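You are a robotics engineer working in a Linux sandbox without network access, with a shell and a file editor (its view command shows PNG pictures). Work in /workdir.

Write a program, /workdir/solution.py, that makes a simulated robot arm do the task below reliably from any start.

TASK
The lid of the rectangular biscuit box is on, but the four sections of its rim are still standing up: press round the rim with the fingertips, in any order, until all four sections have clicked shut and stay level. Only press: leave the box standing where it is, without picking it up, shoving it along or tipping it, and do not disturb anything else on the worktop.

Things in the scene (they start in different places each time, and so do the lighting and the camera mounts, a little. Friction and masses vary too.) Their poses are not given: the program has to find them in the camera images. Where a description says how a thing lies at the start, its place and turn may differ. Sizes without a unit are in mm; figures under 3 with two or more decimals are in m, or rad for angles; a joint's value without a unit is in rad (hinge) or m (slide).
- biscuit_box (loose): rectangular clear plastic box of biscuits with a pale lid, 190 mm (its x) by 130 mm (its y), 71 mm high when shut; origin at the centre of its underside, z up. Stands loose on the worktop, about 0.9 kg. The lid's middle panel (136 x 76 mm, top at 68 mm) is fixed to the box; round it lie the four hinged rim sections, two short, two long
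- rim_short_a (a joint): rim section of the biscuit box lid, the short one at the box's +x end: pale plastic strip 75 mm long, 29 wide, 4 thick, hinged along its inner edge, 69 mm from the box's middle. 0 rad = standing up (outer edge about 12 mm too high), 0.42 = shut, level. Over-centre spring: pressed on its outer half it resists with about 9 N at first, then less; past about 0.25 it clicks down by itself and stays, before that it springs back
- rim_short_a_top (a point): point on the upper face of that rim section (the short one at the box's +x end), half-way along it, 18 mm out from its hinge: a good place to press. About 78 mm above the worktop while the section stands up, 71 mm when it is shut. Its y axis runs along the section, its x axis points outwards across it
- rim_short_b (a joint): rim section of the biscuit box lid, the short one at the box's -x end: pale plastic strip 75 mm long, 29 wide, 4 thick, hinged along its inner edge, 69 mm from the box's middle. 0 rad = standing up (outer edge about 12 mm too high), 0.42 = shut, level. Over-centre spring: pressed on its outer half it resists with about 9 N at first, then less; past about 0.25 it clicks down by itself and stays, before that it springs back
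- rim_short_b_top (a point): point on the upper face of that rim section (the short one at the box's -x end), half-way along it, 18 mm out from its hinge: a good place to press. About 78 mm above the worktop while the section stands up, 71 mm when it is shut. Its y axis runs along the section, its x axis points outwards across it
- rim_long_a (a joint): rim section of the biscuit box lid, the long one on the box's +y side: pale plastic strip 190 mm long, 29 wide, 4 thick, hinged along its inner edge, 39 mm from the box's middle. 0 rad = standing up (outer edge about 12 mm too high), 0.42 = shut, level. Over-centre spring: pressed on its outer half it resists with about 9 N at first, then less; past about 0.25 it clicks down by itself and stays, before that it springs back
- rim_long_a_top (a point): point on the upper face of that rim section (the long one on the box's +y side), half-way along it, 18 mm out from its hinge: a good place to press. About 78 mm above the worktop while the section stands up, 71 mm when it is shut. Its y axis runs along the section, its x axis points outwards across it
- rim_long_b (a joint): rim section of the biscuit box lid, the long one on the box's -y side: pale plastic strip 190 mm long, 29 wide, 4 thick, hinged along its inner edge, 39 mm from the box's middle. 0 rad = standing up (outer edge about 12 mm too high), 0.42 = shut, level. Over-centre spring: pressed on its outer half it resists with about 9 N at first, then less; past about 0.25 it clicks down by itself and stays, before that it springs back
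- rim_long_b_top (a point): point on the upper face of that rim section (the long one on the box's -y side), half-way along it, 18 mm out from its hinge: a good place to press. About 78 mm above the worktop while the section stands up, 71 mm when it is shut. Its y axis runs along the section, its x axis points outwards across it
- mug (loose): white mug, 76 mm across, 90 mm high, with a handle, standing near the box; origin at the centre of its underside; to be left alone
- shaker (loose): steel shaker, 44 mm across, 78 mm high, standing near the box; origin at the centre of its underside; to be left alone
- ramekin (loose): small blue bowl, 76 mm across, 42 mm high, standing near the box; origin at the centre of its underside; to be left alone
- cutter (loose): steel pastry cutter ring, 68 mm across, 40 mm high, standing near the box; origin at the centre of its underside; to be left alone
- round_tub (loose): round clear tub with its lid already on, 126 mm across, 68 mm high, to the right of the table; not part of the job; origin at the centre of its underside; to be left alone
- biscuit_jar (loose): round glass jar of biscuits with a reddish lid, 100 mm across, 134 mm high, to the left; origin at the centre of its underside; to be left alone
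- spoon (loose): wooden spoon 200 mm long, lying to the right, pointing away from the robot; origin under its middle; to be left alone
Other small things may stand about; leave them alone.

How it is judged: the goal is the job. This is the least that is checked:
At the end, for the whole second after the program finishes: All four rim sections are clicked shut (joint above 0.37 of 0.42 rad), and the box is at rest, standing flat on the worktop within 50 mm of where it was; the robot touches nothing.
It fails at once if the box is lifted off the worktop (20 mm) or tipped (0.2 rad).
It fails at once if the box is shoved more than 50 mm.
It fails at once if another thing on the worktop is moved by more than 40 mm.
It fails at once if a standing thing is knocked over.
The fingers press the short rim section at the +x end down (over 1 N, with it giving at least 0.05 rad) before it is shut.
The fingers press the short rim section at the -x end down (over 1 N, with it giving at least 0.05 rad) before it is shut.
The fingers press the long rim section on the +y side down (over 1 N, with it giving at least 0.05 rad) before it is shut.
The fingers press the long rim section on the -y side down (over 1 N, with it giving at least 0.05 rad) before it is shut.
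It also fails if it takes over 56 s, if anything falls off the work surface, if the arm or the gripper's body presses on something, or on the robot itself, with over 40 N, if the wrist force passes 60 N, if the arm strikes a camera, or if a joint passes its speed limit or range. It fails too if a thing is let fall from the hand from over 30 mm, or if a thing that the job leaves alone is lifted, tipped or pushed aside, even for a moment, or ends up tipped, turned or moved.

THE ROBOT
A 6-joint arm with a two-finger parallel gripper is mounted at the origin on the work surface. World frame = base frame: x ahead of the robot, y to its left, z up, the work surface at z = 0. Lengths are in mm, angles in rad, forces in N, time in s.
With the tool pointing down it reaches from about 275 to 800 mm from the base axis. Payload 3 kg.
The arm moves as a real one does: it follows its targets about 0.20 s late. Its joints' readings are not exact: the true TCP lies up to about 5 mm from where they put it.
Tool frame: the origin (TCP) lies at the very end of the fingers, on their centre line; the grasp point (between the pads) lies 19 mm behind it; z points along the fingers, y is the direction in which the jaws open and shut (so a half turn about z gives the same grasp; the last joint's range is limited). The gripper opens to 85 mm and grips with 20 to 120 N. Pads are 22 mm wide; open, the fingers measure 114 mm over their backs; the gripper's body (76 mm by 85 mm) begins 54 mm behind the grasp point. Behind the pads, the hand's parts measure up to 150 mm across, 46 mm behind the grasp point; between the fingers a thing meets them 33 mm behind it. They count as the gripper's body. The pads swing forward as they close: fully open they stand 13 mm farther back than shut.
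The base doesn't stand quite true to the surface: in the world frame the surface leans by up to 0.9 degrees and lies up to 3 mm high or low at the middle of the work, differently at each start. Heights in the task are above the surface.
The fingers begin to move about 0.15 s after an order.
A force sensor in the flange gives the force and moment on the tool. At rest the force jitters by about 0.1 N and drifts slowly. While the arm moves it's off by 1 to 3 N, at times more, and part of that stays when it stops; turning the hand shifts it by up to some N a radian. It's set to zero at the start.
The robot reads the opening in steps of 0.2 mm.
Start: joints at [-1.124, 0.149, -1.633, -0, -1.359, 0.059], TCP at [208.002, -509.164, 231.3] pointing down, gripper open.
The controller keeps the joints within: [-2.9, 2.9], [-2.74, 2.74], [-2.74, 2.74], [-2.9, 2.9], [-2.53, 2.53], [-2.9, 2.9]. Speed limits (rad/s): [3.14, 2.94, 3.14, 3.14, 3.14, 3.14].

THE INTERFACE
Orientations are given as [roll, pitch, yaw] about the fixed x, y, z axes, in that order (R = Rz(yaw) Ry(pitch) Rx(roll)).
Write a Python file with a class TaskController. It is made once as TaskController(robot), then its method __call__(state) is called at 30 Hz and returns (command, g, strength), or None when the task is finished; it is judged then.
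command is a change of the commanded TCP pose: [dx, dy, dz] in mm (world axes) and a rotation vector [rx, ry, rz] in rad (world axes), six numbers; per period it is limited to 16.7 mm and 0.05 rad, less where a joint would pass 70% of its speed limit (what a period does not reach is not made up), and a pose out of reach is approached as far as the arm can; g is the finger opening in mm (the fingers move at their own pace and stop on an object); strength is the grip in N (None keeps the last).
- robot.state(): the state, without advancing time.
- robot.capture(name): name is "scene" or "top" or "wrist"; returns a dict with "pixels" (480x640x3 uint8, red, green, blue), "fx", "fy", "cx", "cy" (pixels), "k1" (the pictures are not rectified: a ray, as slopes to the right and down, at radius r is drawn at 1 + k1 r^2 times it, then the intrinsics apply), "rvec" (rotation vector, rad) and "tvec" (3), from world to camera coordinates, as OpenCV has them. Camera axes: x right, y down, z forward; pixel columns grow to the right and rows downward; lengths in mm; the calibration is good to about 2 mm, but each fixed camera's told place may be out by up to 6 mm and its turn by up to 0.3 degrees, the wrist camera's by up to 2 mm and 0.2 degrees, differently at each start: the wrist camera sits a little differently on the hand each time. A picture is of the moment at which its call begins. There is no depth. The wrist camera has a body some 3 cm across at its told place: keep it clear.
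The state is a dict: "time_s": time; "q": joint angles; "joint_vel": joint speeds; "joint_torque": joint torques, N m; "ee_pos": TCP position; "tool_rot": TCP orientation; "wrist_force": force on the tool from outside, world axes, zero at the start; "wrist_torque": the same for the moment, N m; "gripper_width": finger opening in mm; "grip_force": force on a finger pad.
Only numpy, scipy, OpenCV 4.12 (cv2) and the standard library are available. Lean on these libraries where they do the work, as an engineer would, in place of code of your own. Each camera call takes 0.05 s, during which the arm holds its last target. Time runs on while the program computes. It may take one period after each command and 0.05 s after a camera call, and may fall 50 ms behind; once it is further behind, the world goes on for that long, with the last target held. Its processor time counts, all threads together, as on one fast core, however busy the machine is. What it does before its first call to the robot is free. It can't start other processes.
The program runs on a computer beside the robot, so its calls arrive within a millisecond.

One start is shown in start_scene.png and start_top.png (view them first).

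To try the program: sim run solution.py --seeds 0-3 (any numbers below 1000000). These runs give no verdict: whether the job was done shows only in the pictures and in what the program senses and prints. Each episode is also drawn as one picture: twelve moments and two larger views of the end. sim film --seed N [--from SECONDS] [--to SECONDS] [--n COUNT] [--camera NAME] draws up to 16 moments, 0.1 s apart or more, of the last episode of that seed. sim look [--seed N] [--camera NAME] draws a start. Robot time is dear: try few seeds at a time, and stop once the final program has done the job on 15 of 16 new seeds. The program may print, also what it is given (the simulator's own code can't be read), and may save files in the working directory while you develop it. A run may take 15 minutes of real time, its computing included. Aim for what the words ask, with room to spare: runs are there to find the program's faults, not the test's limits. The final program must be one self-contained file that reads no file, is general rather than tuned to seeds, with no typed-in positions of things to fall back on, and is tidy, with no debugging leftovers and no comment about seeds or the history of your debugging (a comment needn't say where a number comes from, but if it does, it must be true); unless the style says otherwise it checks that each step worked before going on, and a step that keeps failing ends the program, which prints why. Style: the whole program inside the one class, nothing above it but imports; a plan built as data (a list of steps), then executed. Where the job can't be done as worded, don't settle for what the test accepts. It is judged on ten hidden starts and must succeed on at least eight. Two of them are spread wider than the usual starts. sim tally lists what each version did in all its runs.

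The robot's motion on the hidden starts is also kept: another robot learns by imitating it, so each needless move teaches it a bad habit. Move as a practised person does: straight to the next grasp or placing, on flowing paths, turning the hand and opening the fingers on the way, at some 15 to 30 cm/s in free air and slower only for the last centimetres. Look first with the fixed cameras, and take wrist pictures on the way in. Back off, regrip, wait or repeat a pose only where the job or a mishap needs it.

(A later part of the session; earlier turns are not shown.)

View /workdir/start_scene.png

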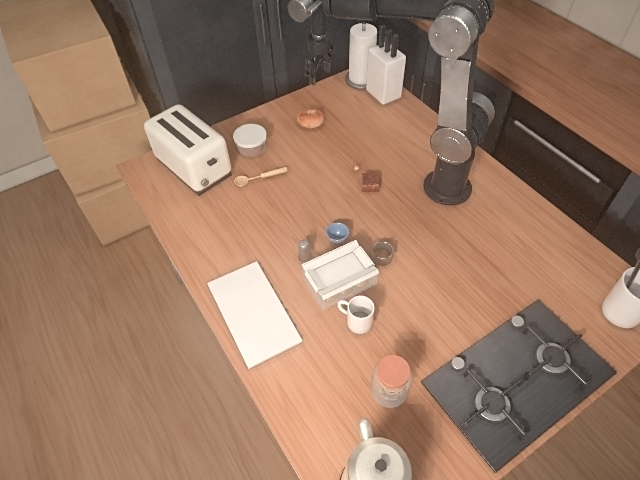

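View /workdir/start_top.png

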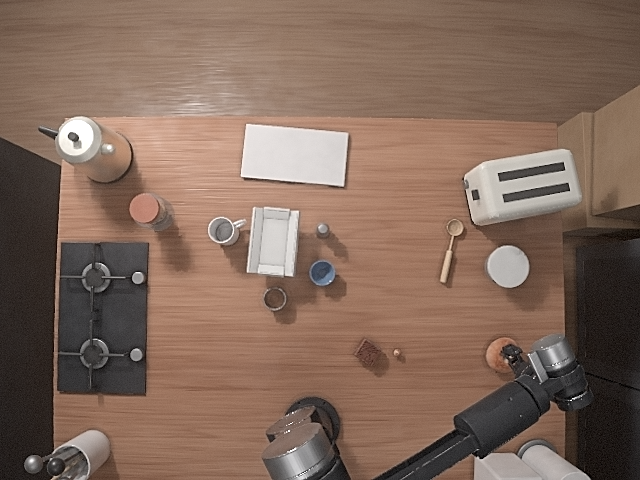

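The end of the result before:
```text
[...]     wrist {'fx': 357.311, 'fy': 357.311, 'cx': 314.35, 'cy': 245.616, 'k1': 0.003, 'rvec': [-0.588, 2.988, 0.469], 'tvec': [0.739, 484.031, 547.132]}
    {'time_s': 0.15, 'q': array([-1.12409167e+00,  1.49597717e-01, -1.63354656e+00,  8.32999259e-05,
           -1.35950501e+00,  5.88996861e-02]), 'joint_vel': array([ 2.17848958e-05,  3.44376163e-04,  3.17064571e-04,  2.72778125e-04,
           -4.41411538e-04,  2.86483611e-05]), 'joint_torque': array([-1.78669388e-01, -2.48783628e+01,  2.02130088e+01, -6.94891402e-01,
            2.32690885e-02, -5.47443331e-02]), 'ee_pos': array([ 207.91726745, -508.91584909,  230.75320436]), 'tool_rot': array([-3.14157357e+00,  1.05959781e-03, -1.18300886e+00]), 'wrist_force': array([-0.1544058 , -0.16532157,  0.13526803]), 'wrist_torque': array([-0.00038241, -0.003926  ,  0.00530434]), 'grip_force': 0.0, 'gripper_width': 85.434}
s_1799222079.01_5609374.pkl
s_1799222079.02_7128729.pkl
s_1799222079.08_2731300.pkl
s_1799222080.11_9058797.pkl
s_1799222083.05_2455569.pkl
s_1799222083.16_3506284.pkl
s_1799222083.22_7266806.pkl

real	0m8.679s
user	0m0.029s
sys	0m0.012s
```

```bash
cd /workdir; sleep 5; ls data | wc -l; cat > v.py <<'E'
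import pickle,glob,cv2,numpy as np
from scipy.spatial.transform import Rotation as Ro
F=sorted(glob.glob('data/s_*.pkl'))
T=[];S=[]
for f in F:
    d=pickle.load(open(f,'rb'))
    T.append(cv2.resize(d['top']['pixels'][140:340,170:430,::-1],None,fx=2,fy=2,interpolation=cv2.INTER_CUBIC))
    S.append(cv2.resize(d['scene']['pixels'][170:370,210:470,::-1],None,fx=2,fy=2,interpolation=cv2.INTER_CUBIC))
for n in('top','scene','wrist'):
    c=d[n];R=cv2.Rodrigues(np.array(c['rvec']))[0];C=-R.T@c['tvec'];print(n,C,R)
Rt=Ro.from_euler('xyz',d['state']['tool_rot']).as_matrix()
print(Rt.T@(C-d['state']['ee_pos']),Rt.T@R.T)
cv2.imwrite('m.png',np.vstack([np.hstack(T[:3]),np.hstack(S[:3]),np.hstack(T[3:6]),np.hstack(S[3:6])]))
E
python3 v.py
```

View /workdir/m.png

```text
10
top [ 436.95193549  -10.17437545 1423.10815478] [[-0.0270747  -0.99960556  0.00746173]
 [-0.99650778  0.02639947 -0.07921693]
 [ 0.07898869 -0.00958044 -0.99682947]]
scene [1035.74264861  816.46067177 1327.78654742] [[-0.86382063  0.50373502  0.00805865]
 [ 0.39532655  0.68766051 -0.60896629]
 [-0.31229926 -0.52285185 -0.79315516]]
wrist [ 238.88467065 -581.18077943  372.56006456] [[-9.25385750e-01 -3.79026650e-01  1.08274572e-04]
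 [-3.60775663e-01  8.80913846e-01  3.06319632e-01]
 [-1.16198685e-01  2.83424760e-01 -9.51928711e-01]]
[  78.45427525   -1.3573087  -141.89165896] [[ 9.76165521e-04 -9.52250848e-01 -3.05315196e-01]
 [ 9.99999516e-01  8.90816361e-04  4.18860294e-04]
 [-1.26880299e-04 -3.05315457e-01  9.52251257e-01]]
```

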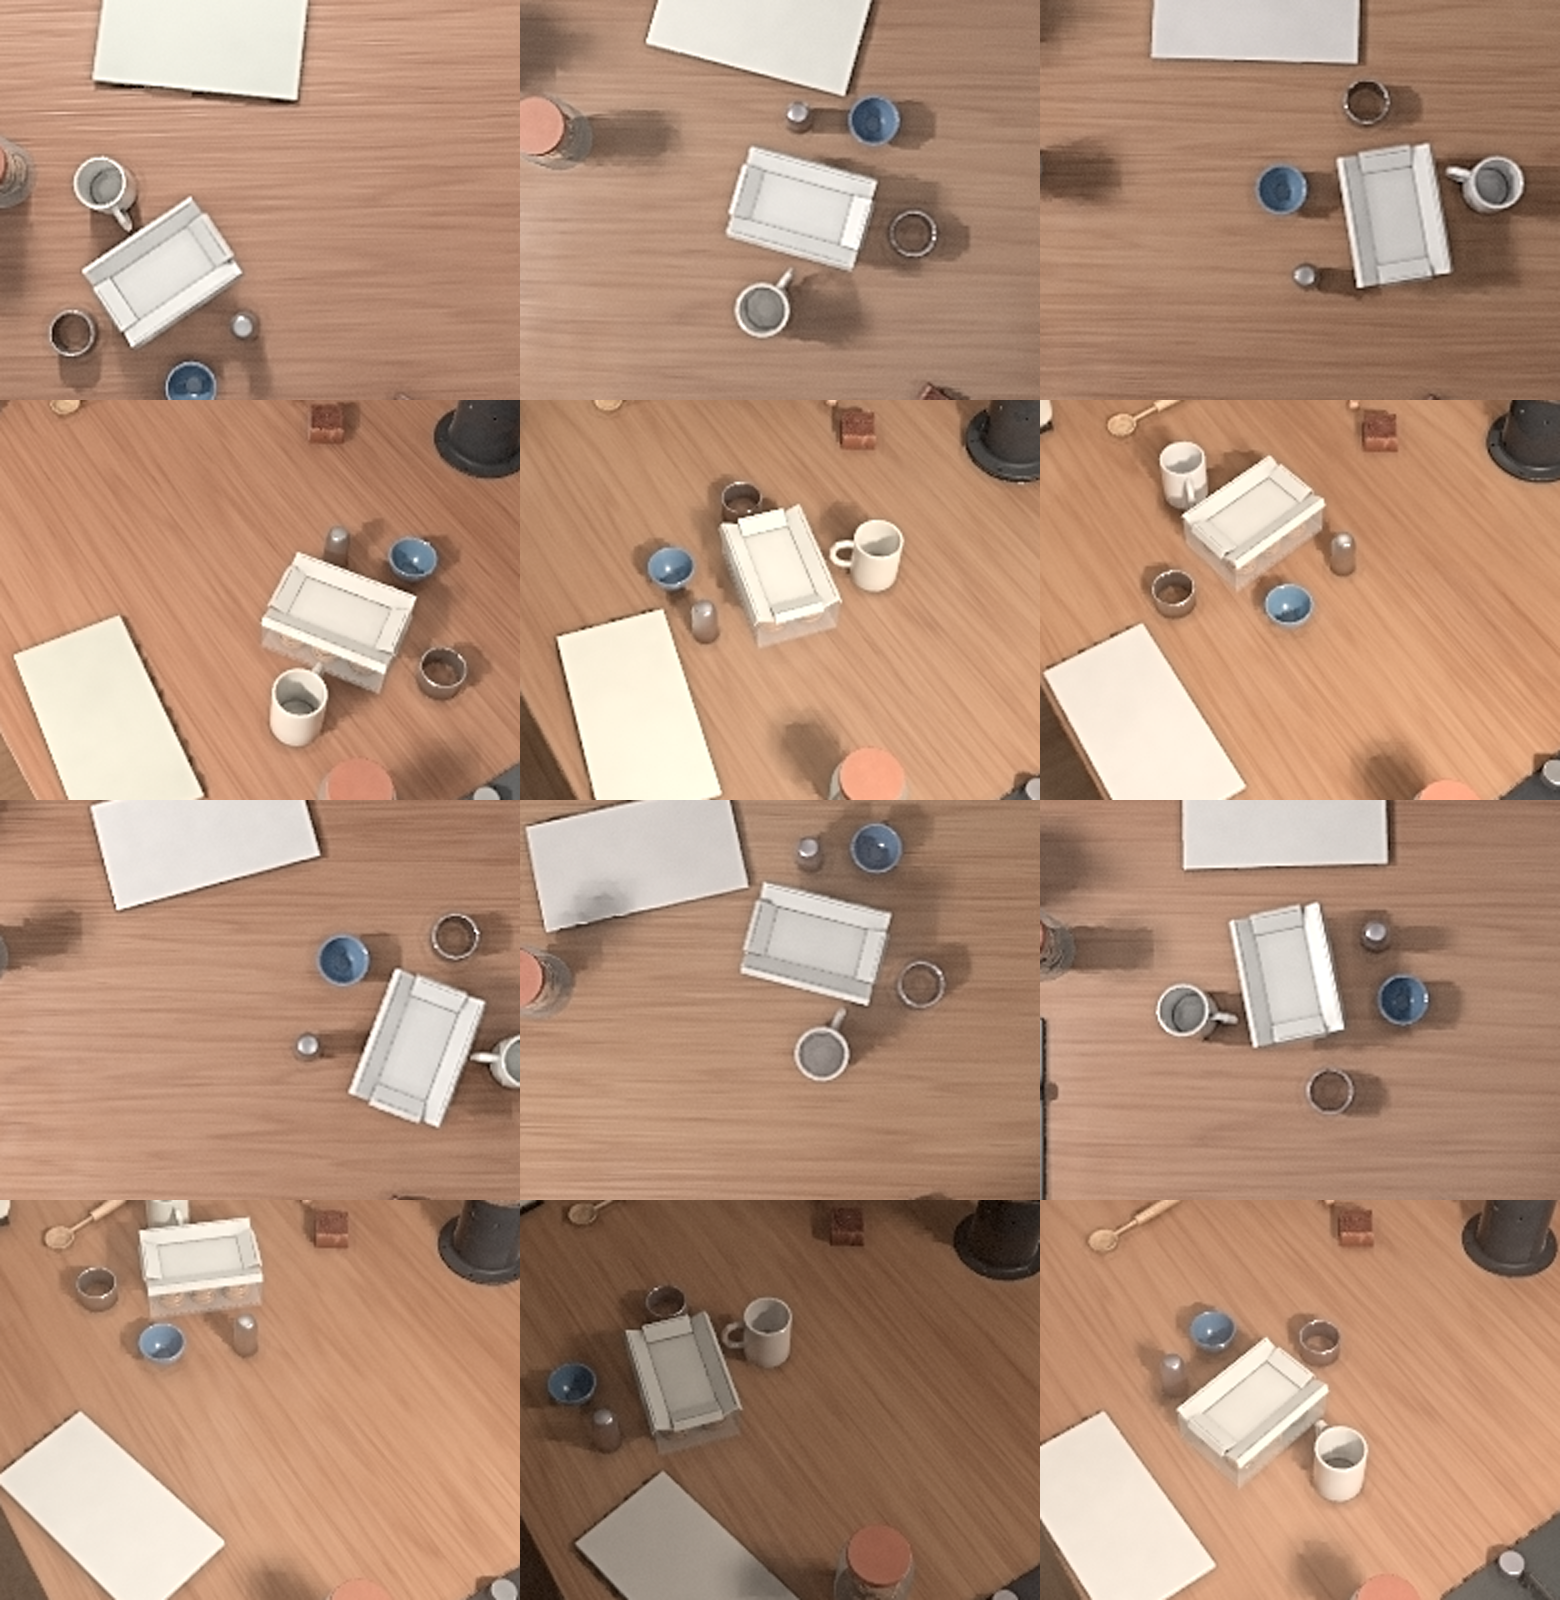

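```bash
cd /workdir; cat > exp1.py <<'E'
import numpy as np, cv2, pickle, time
from scipy.spatial.transform import Rotation as Ro
def project(c,P):
    K=np.array([[c['fx'],0,c['cx']],[0,c['fy'],c['cy']],[0,0,1.]])
    X=P@cv2.Rodrigues(np.array(c['rvec'],float))[0].T+c['tvec']
    s=X[...,:2]/X[...,2:]
    s=s*(1+c['k1']*(s**2).sum(-1,keepdims=True))
    return s*[c['fx'],c['fy']]+[c['cx'],c['cy']]
def find(c,dbg=False):
    step=4.;xs=np.arange(150,950,step);ys=np.arange(-560,560,step)
    G=np.stack([*np.meshgrid(xs,ys),np.full((len(ys),len(xs)),79.)],-1)
    im=cv2.remap(c['pixels'],project(c,G).astype(np.float32),None,cv2.INTER_LINEAR).astype(np.float32)
    b=im.sum(-1)+1;w=(im[...,0]-im[...,2])/b
    pale=np.clip((0.75-w/np.median(w))/0.35,0,1)*np.clip((b/np.median(b)-0.5)/0.3,0,1)
    u,v=np.meshgrid(*[np.arange(-35,36)*step]*2);res=[]
    for a in np.arange(0,np.pi,np.pi/36):
        d=np.maximum(abs(u*np.cos(a)+v*np.sin(a))-96,abs(-u*np.sin(a)+v*np.cos(a))-68)
        i=np.clip(.5-d/step,0,1);r=np.clip(.5-(d-16)/step,0,1)-i
        s=cv2.filter2D(pale,-1,(i/i.sum()-r/r.sum()).astype(np.float32))
        _,m,_,l=cv2.minMaxLoc(s);res.append((m,xs[l[0]],ys[l[1]],a))
    best=max(res)
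    if dbg: return best,max([r for r in res if np.hypot(r[1]-best[1],r[2]-best[2])>100]+[(0,)]),pale
    return best
class TaskController:
    def __init__(s,robot):
        s.r=robot;s.st=robot.state();s.p=s.st['ee_pos'].copy();s.yaw=s.st['tool_rot'][2];s.log=[];s.pics=[];s.g=s.run()
    def __call__(s,st):
        s.st=st;s.log.append([st['time_s'],*s.p,*st['ee_pos'],*st['wrist_force'],st['gripper_width']])
        try:p,y=next(s.g)
        except StopIteration:
            pickle.dump(dict(log=np.array(s.log),pics=s.pics,box=s.box),open(f'/workdir/data/e_{s.box[1]:.0f}_{s.box[2]:.0f}.pkl','wb'));return None
        c=[*(p-s.p),0,0,y-s.yaw];s.p=np.array(p);s.yaw=y
        return c,0,60
    def move(s,p,y,T,every=0):
        p0,y0=s.p.copy(),s.yaw;n=int(T*30)
        for k in range(1,n+1):
            t=k/n;t=t*t*(3-2*t)
            if every and k>n/2 and k%every==0:s.pics.append(s.r.capture('wrist'))
            yield p0+(p-p0)*t,y0+(y-y0)*t
    def run(s):
        s.pics.append(s.r.capture('top'));s.box=m,x,y,a=find(s.pics[0]);print(s.box,s.r.state()['time_s'])
        yaw=a+np.pi/2;yaw=(yaw+.5+np.pi/2)%np.pi-np.pi/2-.5
        yield from s.move(np.array([x,y,200.]),yaw,3,10)
        yield from s.move(s.p,yaw,.5);s.pics.append(s.r.capture('wrist'))
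        R=Ro.from_euler('z',a).as_matrix()
        for (u,v),sp in zip([(87,0),(0,57),(-87,0),(0,-57)],(10,10,20,20)):
            yield from s.move(R@[u,v,98]+[x,y,0],yaw,1.2)
            yield from s.move(s.p,yaw,.4);f0=s.st['wrist_force'][2]
            while s.p[2]>58 and s.st['wrist_force'][2]-f0<16: yield s.p-[0,0,sp/30],yaw
            yield from s.move(np.array([*s.p[:2],100]),yaw,.8)
            s.pics.append(s.r.capture('wrist'))
        yield from s.move(np.array([x,y,200.]),yaw,1)
        yield from s.move(s.p,yaw,.4);s.pics.append(s.r.capture('wrist'))
E
cat > t.py <<'E'
from exp1 import *
import glob
P=[]
for f in sorted(glob.glob('data/s_*')):
    d=pickle.load(open(f,'rb'));t=time.process_time();b,n,p=find(d['top'],1);print(np.round(b,2),np.round(n,2),time.process_time()-t);P.append(p)
cv2.imwrite('m.png',np.vstack([np.hstack(P[:5]),np.hstack(P[5:10])])*255)
E
python3 t.py; sim run exp1.py --seeds 0-1
```

View /workdir/m.png

```text
[  0.83 450.   196.     2.18] [6.00e-01 7.78e+02 5.60e+01 3.05e+00] 0.200379953
[  0.85 518.    32.     1.31] [ 7.7e-01  8.1e+02 -5.6e+02  0.0e+00] 0.10431289099999996
[ 8.50e-01  5.34e+02 -9.60e+01  1.70e-01] [ 6.70e-01  7.94e+02 -5.60e+02  3.05e+00] 0.09668035400000008
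[   0.83  482.   -184.      2.79] [ 6.40e-01  7.46e+02 -5.56e+02  1.75e+00] 0.09209326100000004
[  0.83 638.   -12.     1.31] [ 6.80e-01  7.38e+02 -5.52e+02  9.00e-02] 0.09213946000000006
[8.6e-01 5.9e+02 8.0e+01 1.7e-01] [   0.77  474.   -560.      1.66] 0.08924179900000007
[  0.83 498.   168.     2.62] [6.20e-01 7.90e+02 1.56e+02 2.88e+00] 0.0869422070000001
[  0.82 506.   152.     2.44] [ 6.30e-01  7.58e+02 -5.40e+02  9.00e-02] 0.08984881899999997
[7.70e-01 4.30e+02 2.76e+02 1.70e-01] [ 5.20e-01  7.78e+02 -5.48e+02  1.31e+00] 0.08980945900000004
[  0.85 614.   -52.     1.31] [   0.64  442.   -560.      1.66] 0.08557521600000007
seed 0: ran (25.92 s, 0.05 s of it while the program computed)
  peaks (forces smoothed over 0.04 s; joint_speed as a share of its limit): {'wrist_N': 43.49, 'joint_speed': 0.25}
  printed:
    (0.8288351893424988, np.float64(482.0), np.float64(-184.0), np.float64(2.792526803190927)) 0.1
seed 1: ran (26.05 s, 0.05 s of it while the program computed)
  peaks (forces smoothed over 0.04 s; joint_speed as a share of its limit): {'wrist_N': 43.36, 'joint_speed': 0.32}
  printed:
    (0.8310671448707581, np.float64(450.0), np.float64(196.0), np.float64(2.1816615649929116)) 0.1
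seed 0 drawn, picture: /workdir/pics/film_12_0.png
seed 1 drawn, picture: /workdir/pics/film_12_1.png
2 run
[ WARN:0@1.148] global loadsave.cpp:1063 imwrite_ Unsupported depth image for selected encoder is fallbacked to CV_8U.
```

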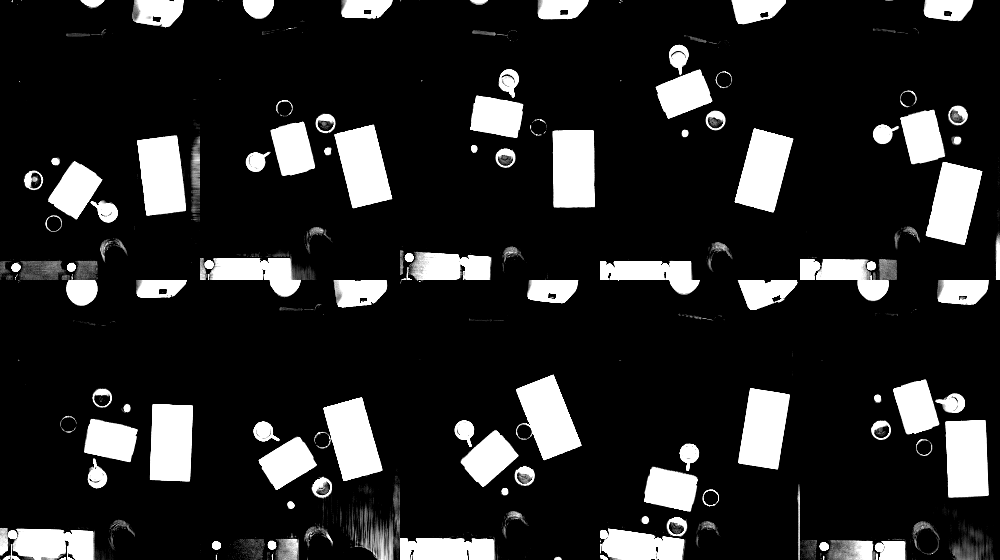

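```bash
cd /workdir; cat > p.py <<'E'
import pickle,glob,numpy as np,cv2
for f in sorted(glob.glob('data/e_*')):
    d=pickle.load(open(f,'rb'));L=d['log'];print(f,len(d['pics']))
P=[c['pixels'][...,::-1] for c in d['pics'][1:]]
cv2.imwrite('m.png',np.vstack([np.hstack(P[0:9:3]),np.hstack([P[1],P[2],P[5]]),np.hstack([P[7],P[8],P[-1]])]))
cv2.imwrite('m2.png',np.hstack([cv2.resize(P[i],None,fx=1.6,fy=1.6,interpolation=cv2.INTER_CUBIC) for i in (5,-1)]))
np.set_printoptions(precision=2,suppress=True,linewidth=150,threshold=100000)
print(L[0:110:6])
m=L[:,6]<90
i=np.nonzero(m)[0];seg=np.split(i,np.nonzero(np.diff(i)>1)[0]+1)
print(L[seg[0][::2]][:,[0,3,6,7,8,9]]);print(L[seg[3]][:,[0,3,6,7,8,9]])
E
python3 p.py; python3 -c "import matplotlib"
```

View /workdir/m.png

View /workdir/m2.png

View /workdir/pics/film_12_0.png

```text
data/e_450_196.pkl 12
data/e_482_-184.pkl 12
[[   0.    207.92 -508.92  230.76  207.92 -508.92  230.76    0.      0.      0.     85.43]
 [   0.3   211.41 -504.78  230.36  207.91 -508.92  230.75   -0.21   -0.02    0.02   79.87]
 [   0.5   221.23 -493.13  229.26  210.88 -505.12  230.07   -0.32   -0.39    0.1    51.68]
 [   0.7   236.42 -475.13  227.56  221.76 -492.14  229.34   -1.02   -0.34   -0.06   20.18]
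 [   0.9   255.99 -451.93  225.36  237.2  -474.05  227.85   -0.5    -0.81   -0.4     0.  ]
 [   1.1   278.97 -424.68  222.78  256.72 -450.99  225.69    0.39   -0.34   -0.44    0.  ]
 [   1.3   304.39 -394.55  219.93  279.65 -423.95  223.2    -0.8    -0.62   -0.35    0.  ]
 [   1.5   331.27 -362.68  216.91  305.   -394.04  220.44    1.26    0.75   -0.16    0.  ]
 [   1.7   358.64 -330.24  213.84  331.78 -362.43  217.53    1.15   -0.61   -0.24    0.  ]
 [   1.95  385.52 -298.37  210.83  361.94 -326.56  214.24    2.86   -0.84   -0.65    0.  ]
 [   2.2   410.94 -268.24  207.97  392.38 -290.83  212.83    0.86   -0.91    0.08    0.  ]
 [   2.4   433.92 -240.99  205.39  410.98 -266.04  210.95    2.05   -1.35   -0.72    0.  ]
 [   2.65  453.5  -217.79  203.2   434.59 -235.08  205.83    2.84   -1.33   -0.08    0.  ]
 [   2.85  468.68 -199.79  201.49  450.37 -216.41  204.26    2.69   -2.49    0.41    0.  ]
 [   3.1   478.51 -188.14  200.39  466.74 -197.6   202.47    3.02   -0.78    0.22    0.  ]
 [   3.35  482.   -184.    200.    478.77 -186.96  200.89    2.49   -2.33    0.16    0.  ]
 [   3.55  482.   -184.    200.    481.42 -184.45  200.42    2.52   -1.73   -0.18    0.  ]
 [   3.75  482.   -184.    200.    481.88 -184.3   200.54    2.48   -1.65   -0.57    0.  ]
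 [   4.    480.39 -183.41  197.99  482.03 -184.27  200.54    2.06   -1.54   -0.4     0.  ]]
[[ 6.57 87.33 89.92  2.36 -2.1  -0.17]
 [ 6.63 86.67 89.21  2.54 -1.49  0.19]
 [ 6.7  86.   88.51  3.15 -1.44  0.23]
 [ 6.77 85.33 87.83  2.59 -1.71 -0.13]
 [ 6.83 84.67 87.15  2.45 -1.55  0.09]
 [ 6.9  84.   86.47  2.29 -1.63  0.72]
 [ 6.97 83.33 85.79  2.35 -1.69  0.13]
 [ 7.03 82.67 85.13  2.85 -2.15 -0.08]
 [ 7.1  82.   84.45  2.6  -1.28  0.26]
 [ 7.17 81.33 83.78  2.69 -1.21  0.66]
 [ 7.23 80.67 83.12  2.85 -1.09 -0.03]
 [ 7.3  80.   82.48  2.47 -1.43  2.57]
 [ 7.37 79.33 82.09  0.7  -0.38  7.18]
 [ 7.43 78.67 81.71 -0.83  0.25  7.86]
 [ 7.5  78.   81.07 -0.72 -0.06  7.52]
 [ 7.57 77.33 80.16 -0.23  0.01  5.97]
 [ 7.63 76.67 79.33 -0.12 -0.22  4.83]
 [ 7.7  76.   78.57 -0.01 -0.18  3.78]
 [ 7.77 75.33 77.81  0.29 -0.26  2.99]
 [ 7.83 74.67 77.07  1.38 -0.9   1.99]
 [ 7.9  74.   76.43  2.43 -1.06  1.17]
 [ 7.97 73.33 75.78  2.56 -1.63  0.35]
 [ 8.03 72.67 75.08  2.69 -1.87 -0.01]
 [ 8.1  72.   74.41  3.11 -1.21  0.36]
 [ 8.17 71.33 73.74  2.51 -1.58  0.19]
 [ 8.23 70.67 73.09  2.74 -1.64  0.52]
 [ 8.3  70.   72.43  2.92 -1.78  0.21]
 [ 8.37 69.33 71.78  2.54 -2.21  0.1 ]
 [ 8.43 68.67 71.11  2.27 -2.02  0.7 ]
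 [ 8.5  68.   70.8   1.01 -0.   14.91]
 [ 8.57 67.83 70.66 -1.05  1.07 22.45]
 [ 8.63 69.06 70.53 -2.5   1.64 29.01]
 [ 8.7  71.29 70.5  -2.69  2.03 30.94]
 [ 8.77 74.31 70.5  -2.81  1.98 30.88]
 [ 8.83 77.9  70.5  -2.87  1.9  31.02]
 [ 8.9  81.82 70.57  1.2   0.17 26.84]
 [ 8.97 85.85 71.2   2.11 -2.45 -0.03]
 [ 9.03 89.77 72.77  2.93 -2.59  0.91]
 [ 9.1  93.35 75.7   1.87 -1.74 -0.92]
 [ 9.17 96.37 80.75  2.83 -1.8  -0.74]
 [ 9.23 98.61 86.51  2.46 -1.49 -0.55]]
[[21.38 84.   89.54  2.51 -1.42  0.02]
 [21.42 83.33 88.59  2.9  -1.07  0.39]
 [21.45 82.67 87.71  2.74 -1.55 -0.15]
 [21.48 82.   86.87  2.51 -1.57 -0.09]
 [21.52 81.33 86.09  2.51 -1.64 -0.05]
 [21.55 80.67 85.34  2.12 -1.09 -0.  ]
 [21.58 80.   84.61  2.53 -1.38 -0.31]
 [21.62 79.33 83.9   2.77 -1.43 -0.16]
 [21.65 78.67 83.19  2.75 -0.97 -0.07]
 [21.68 78.   82.5   2.89 -1.2  -0.28]
 [21.72 77.33 81.89  2.39 -0.99  6.11]
 [21.75 76.67 81.4   2.19  3.25  7.54]
 [21.78 76.   80.98  3.14  2.51  7.62]
 [21.82 75.33 80.5   3.22  2.64  7.21]
 [21.85 74.67 79.93  3.67  1.77  7.1 ]
 [21.88 74.   79.28  3.33  1.72  6.34]
 [21.92 73.33 78.58  3.49  1.56  5.84]
 [21.95 72.67 77.85  3.74  1.5   4.24]
 [21.98 72.   77.08  3.47  0.93  3.35]
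 [22.02 71.33 76.27  3.9   0.19  2.01]
 [22.05 70.67 75.42  3.15 -1.2   1.24]
 [22.08 70.   74.53  2.98 -1.95  0.53]
 [22.12 69.33 73.64  3.01 -1.93 -0.01]
 [22.15 68.67 72.81  2.59 -1.47 -0.41]
 [22.18 68.   72.06  2.79 -1.61 -0.49]
 [22.22 67.33 71.38  2.78 -1.68 -0.06]
 [22.25 66.67 70.74  2.22 -1.74  0.07]
 [22.28 66.   70.36 -0.64  0.24 15.68]
 [22.32 65.33 70.18 -0.74  1.25 24.52]
 [22.35 65.51 70.07 -2.21  2.06 29.37]
 [22.38 66.02 69.97 -4.08  2.54 34.32]
 [22.42 66.82 69.87 -5.08  3.08 38.96]
 [22.45 67.9  69.8  -5.61  3.53 42.05]
 [22.48 69.22 69.8  -5.86  3.34 42.53]
 [22.52 70.75 69.79 -5.94  3.77 42.55]
 [22.55 72.46 69.8  -5.94  3.49 42.2 ]
 [22.58 74.32 69.79 -5.75  3.63 42.4 ]
 [22.62 76.3  69.8  -5.78  3.56 42.52]
 [22.65 78.37 69.79 -5.85  3.41 42.55]
 [22.68 80.51 69.8  -5.08  3.4  42.08]
 [22.72 82.67 69.99  0.03  1.57 33.2 ]
 [22.75 84.83 70.35  4.97 -0.36 16.31]
 [22.78 86.96 70.75  3.2  -1.79 -0.26]
 [22.82 89.03 71.39  3.71 -0.89 -0.1 ]
 [22.85 91.01 72.21  3.38 -1.3  -0.85]
 [22.88 92.87 73.43  3.09 -0.92 -0.72]
 [22.92 94.58 75.2   2.11 -1.39 -0.14]
 [22.95 96.11 77.64  1.58 -1.08 -0.75]
 [22.98 97.43 80.56  1.02 -1.46 -1.1 ]
 [23.02 98.51 83.69  1.6  -0.85 -0.24]
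 [23.05 99.32 86.77  1.58 -2.1   0.96]
 [23.08 99.82 89.62  2.04 -1.58  0.47]]
Traceback (most recent call last):
  File "<string>", line 1, in <module>
    import matplotlib
ModuleNotFoundError: No module named 'matplotlib'
```

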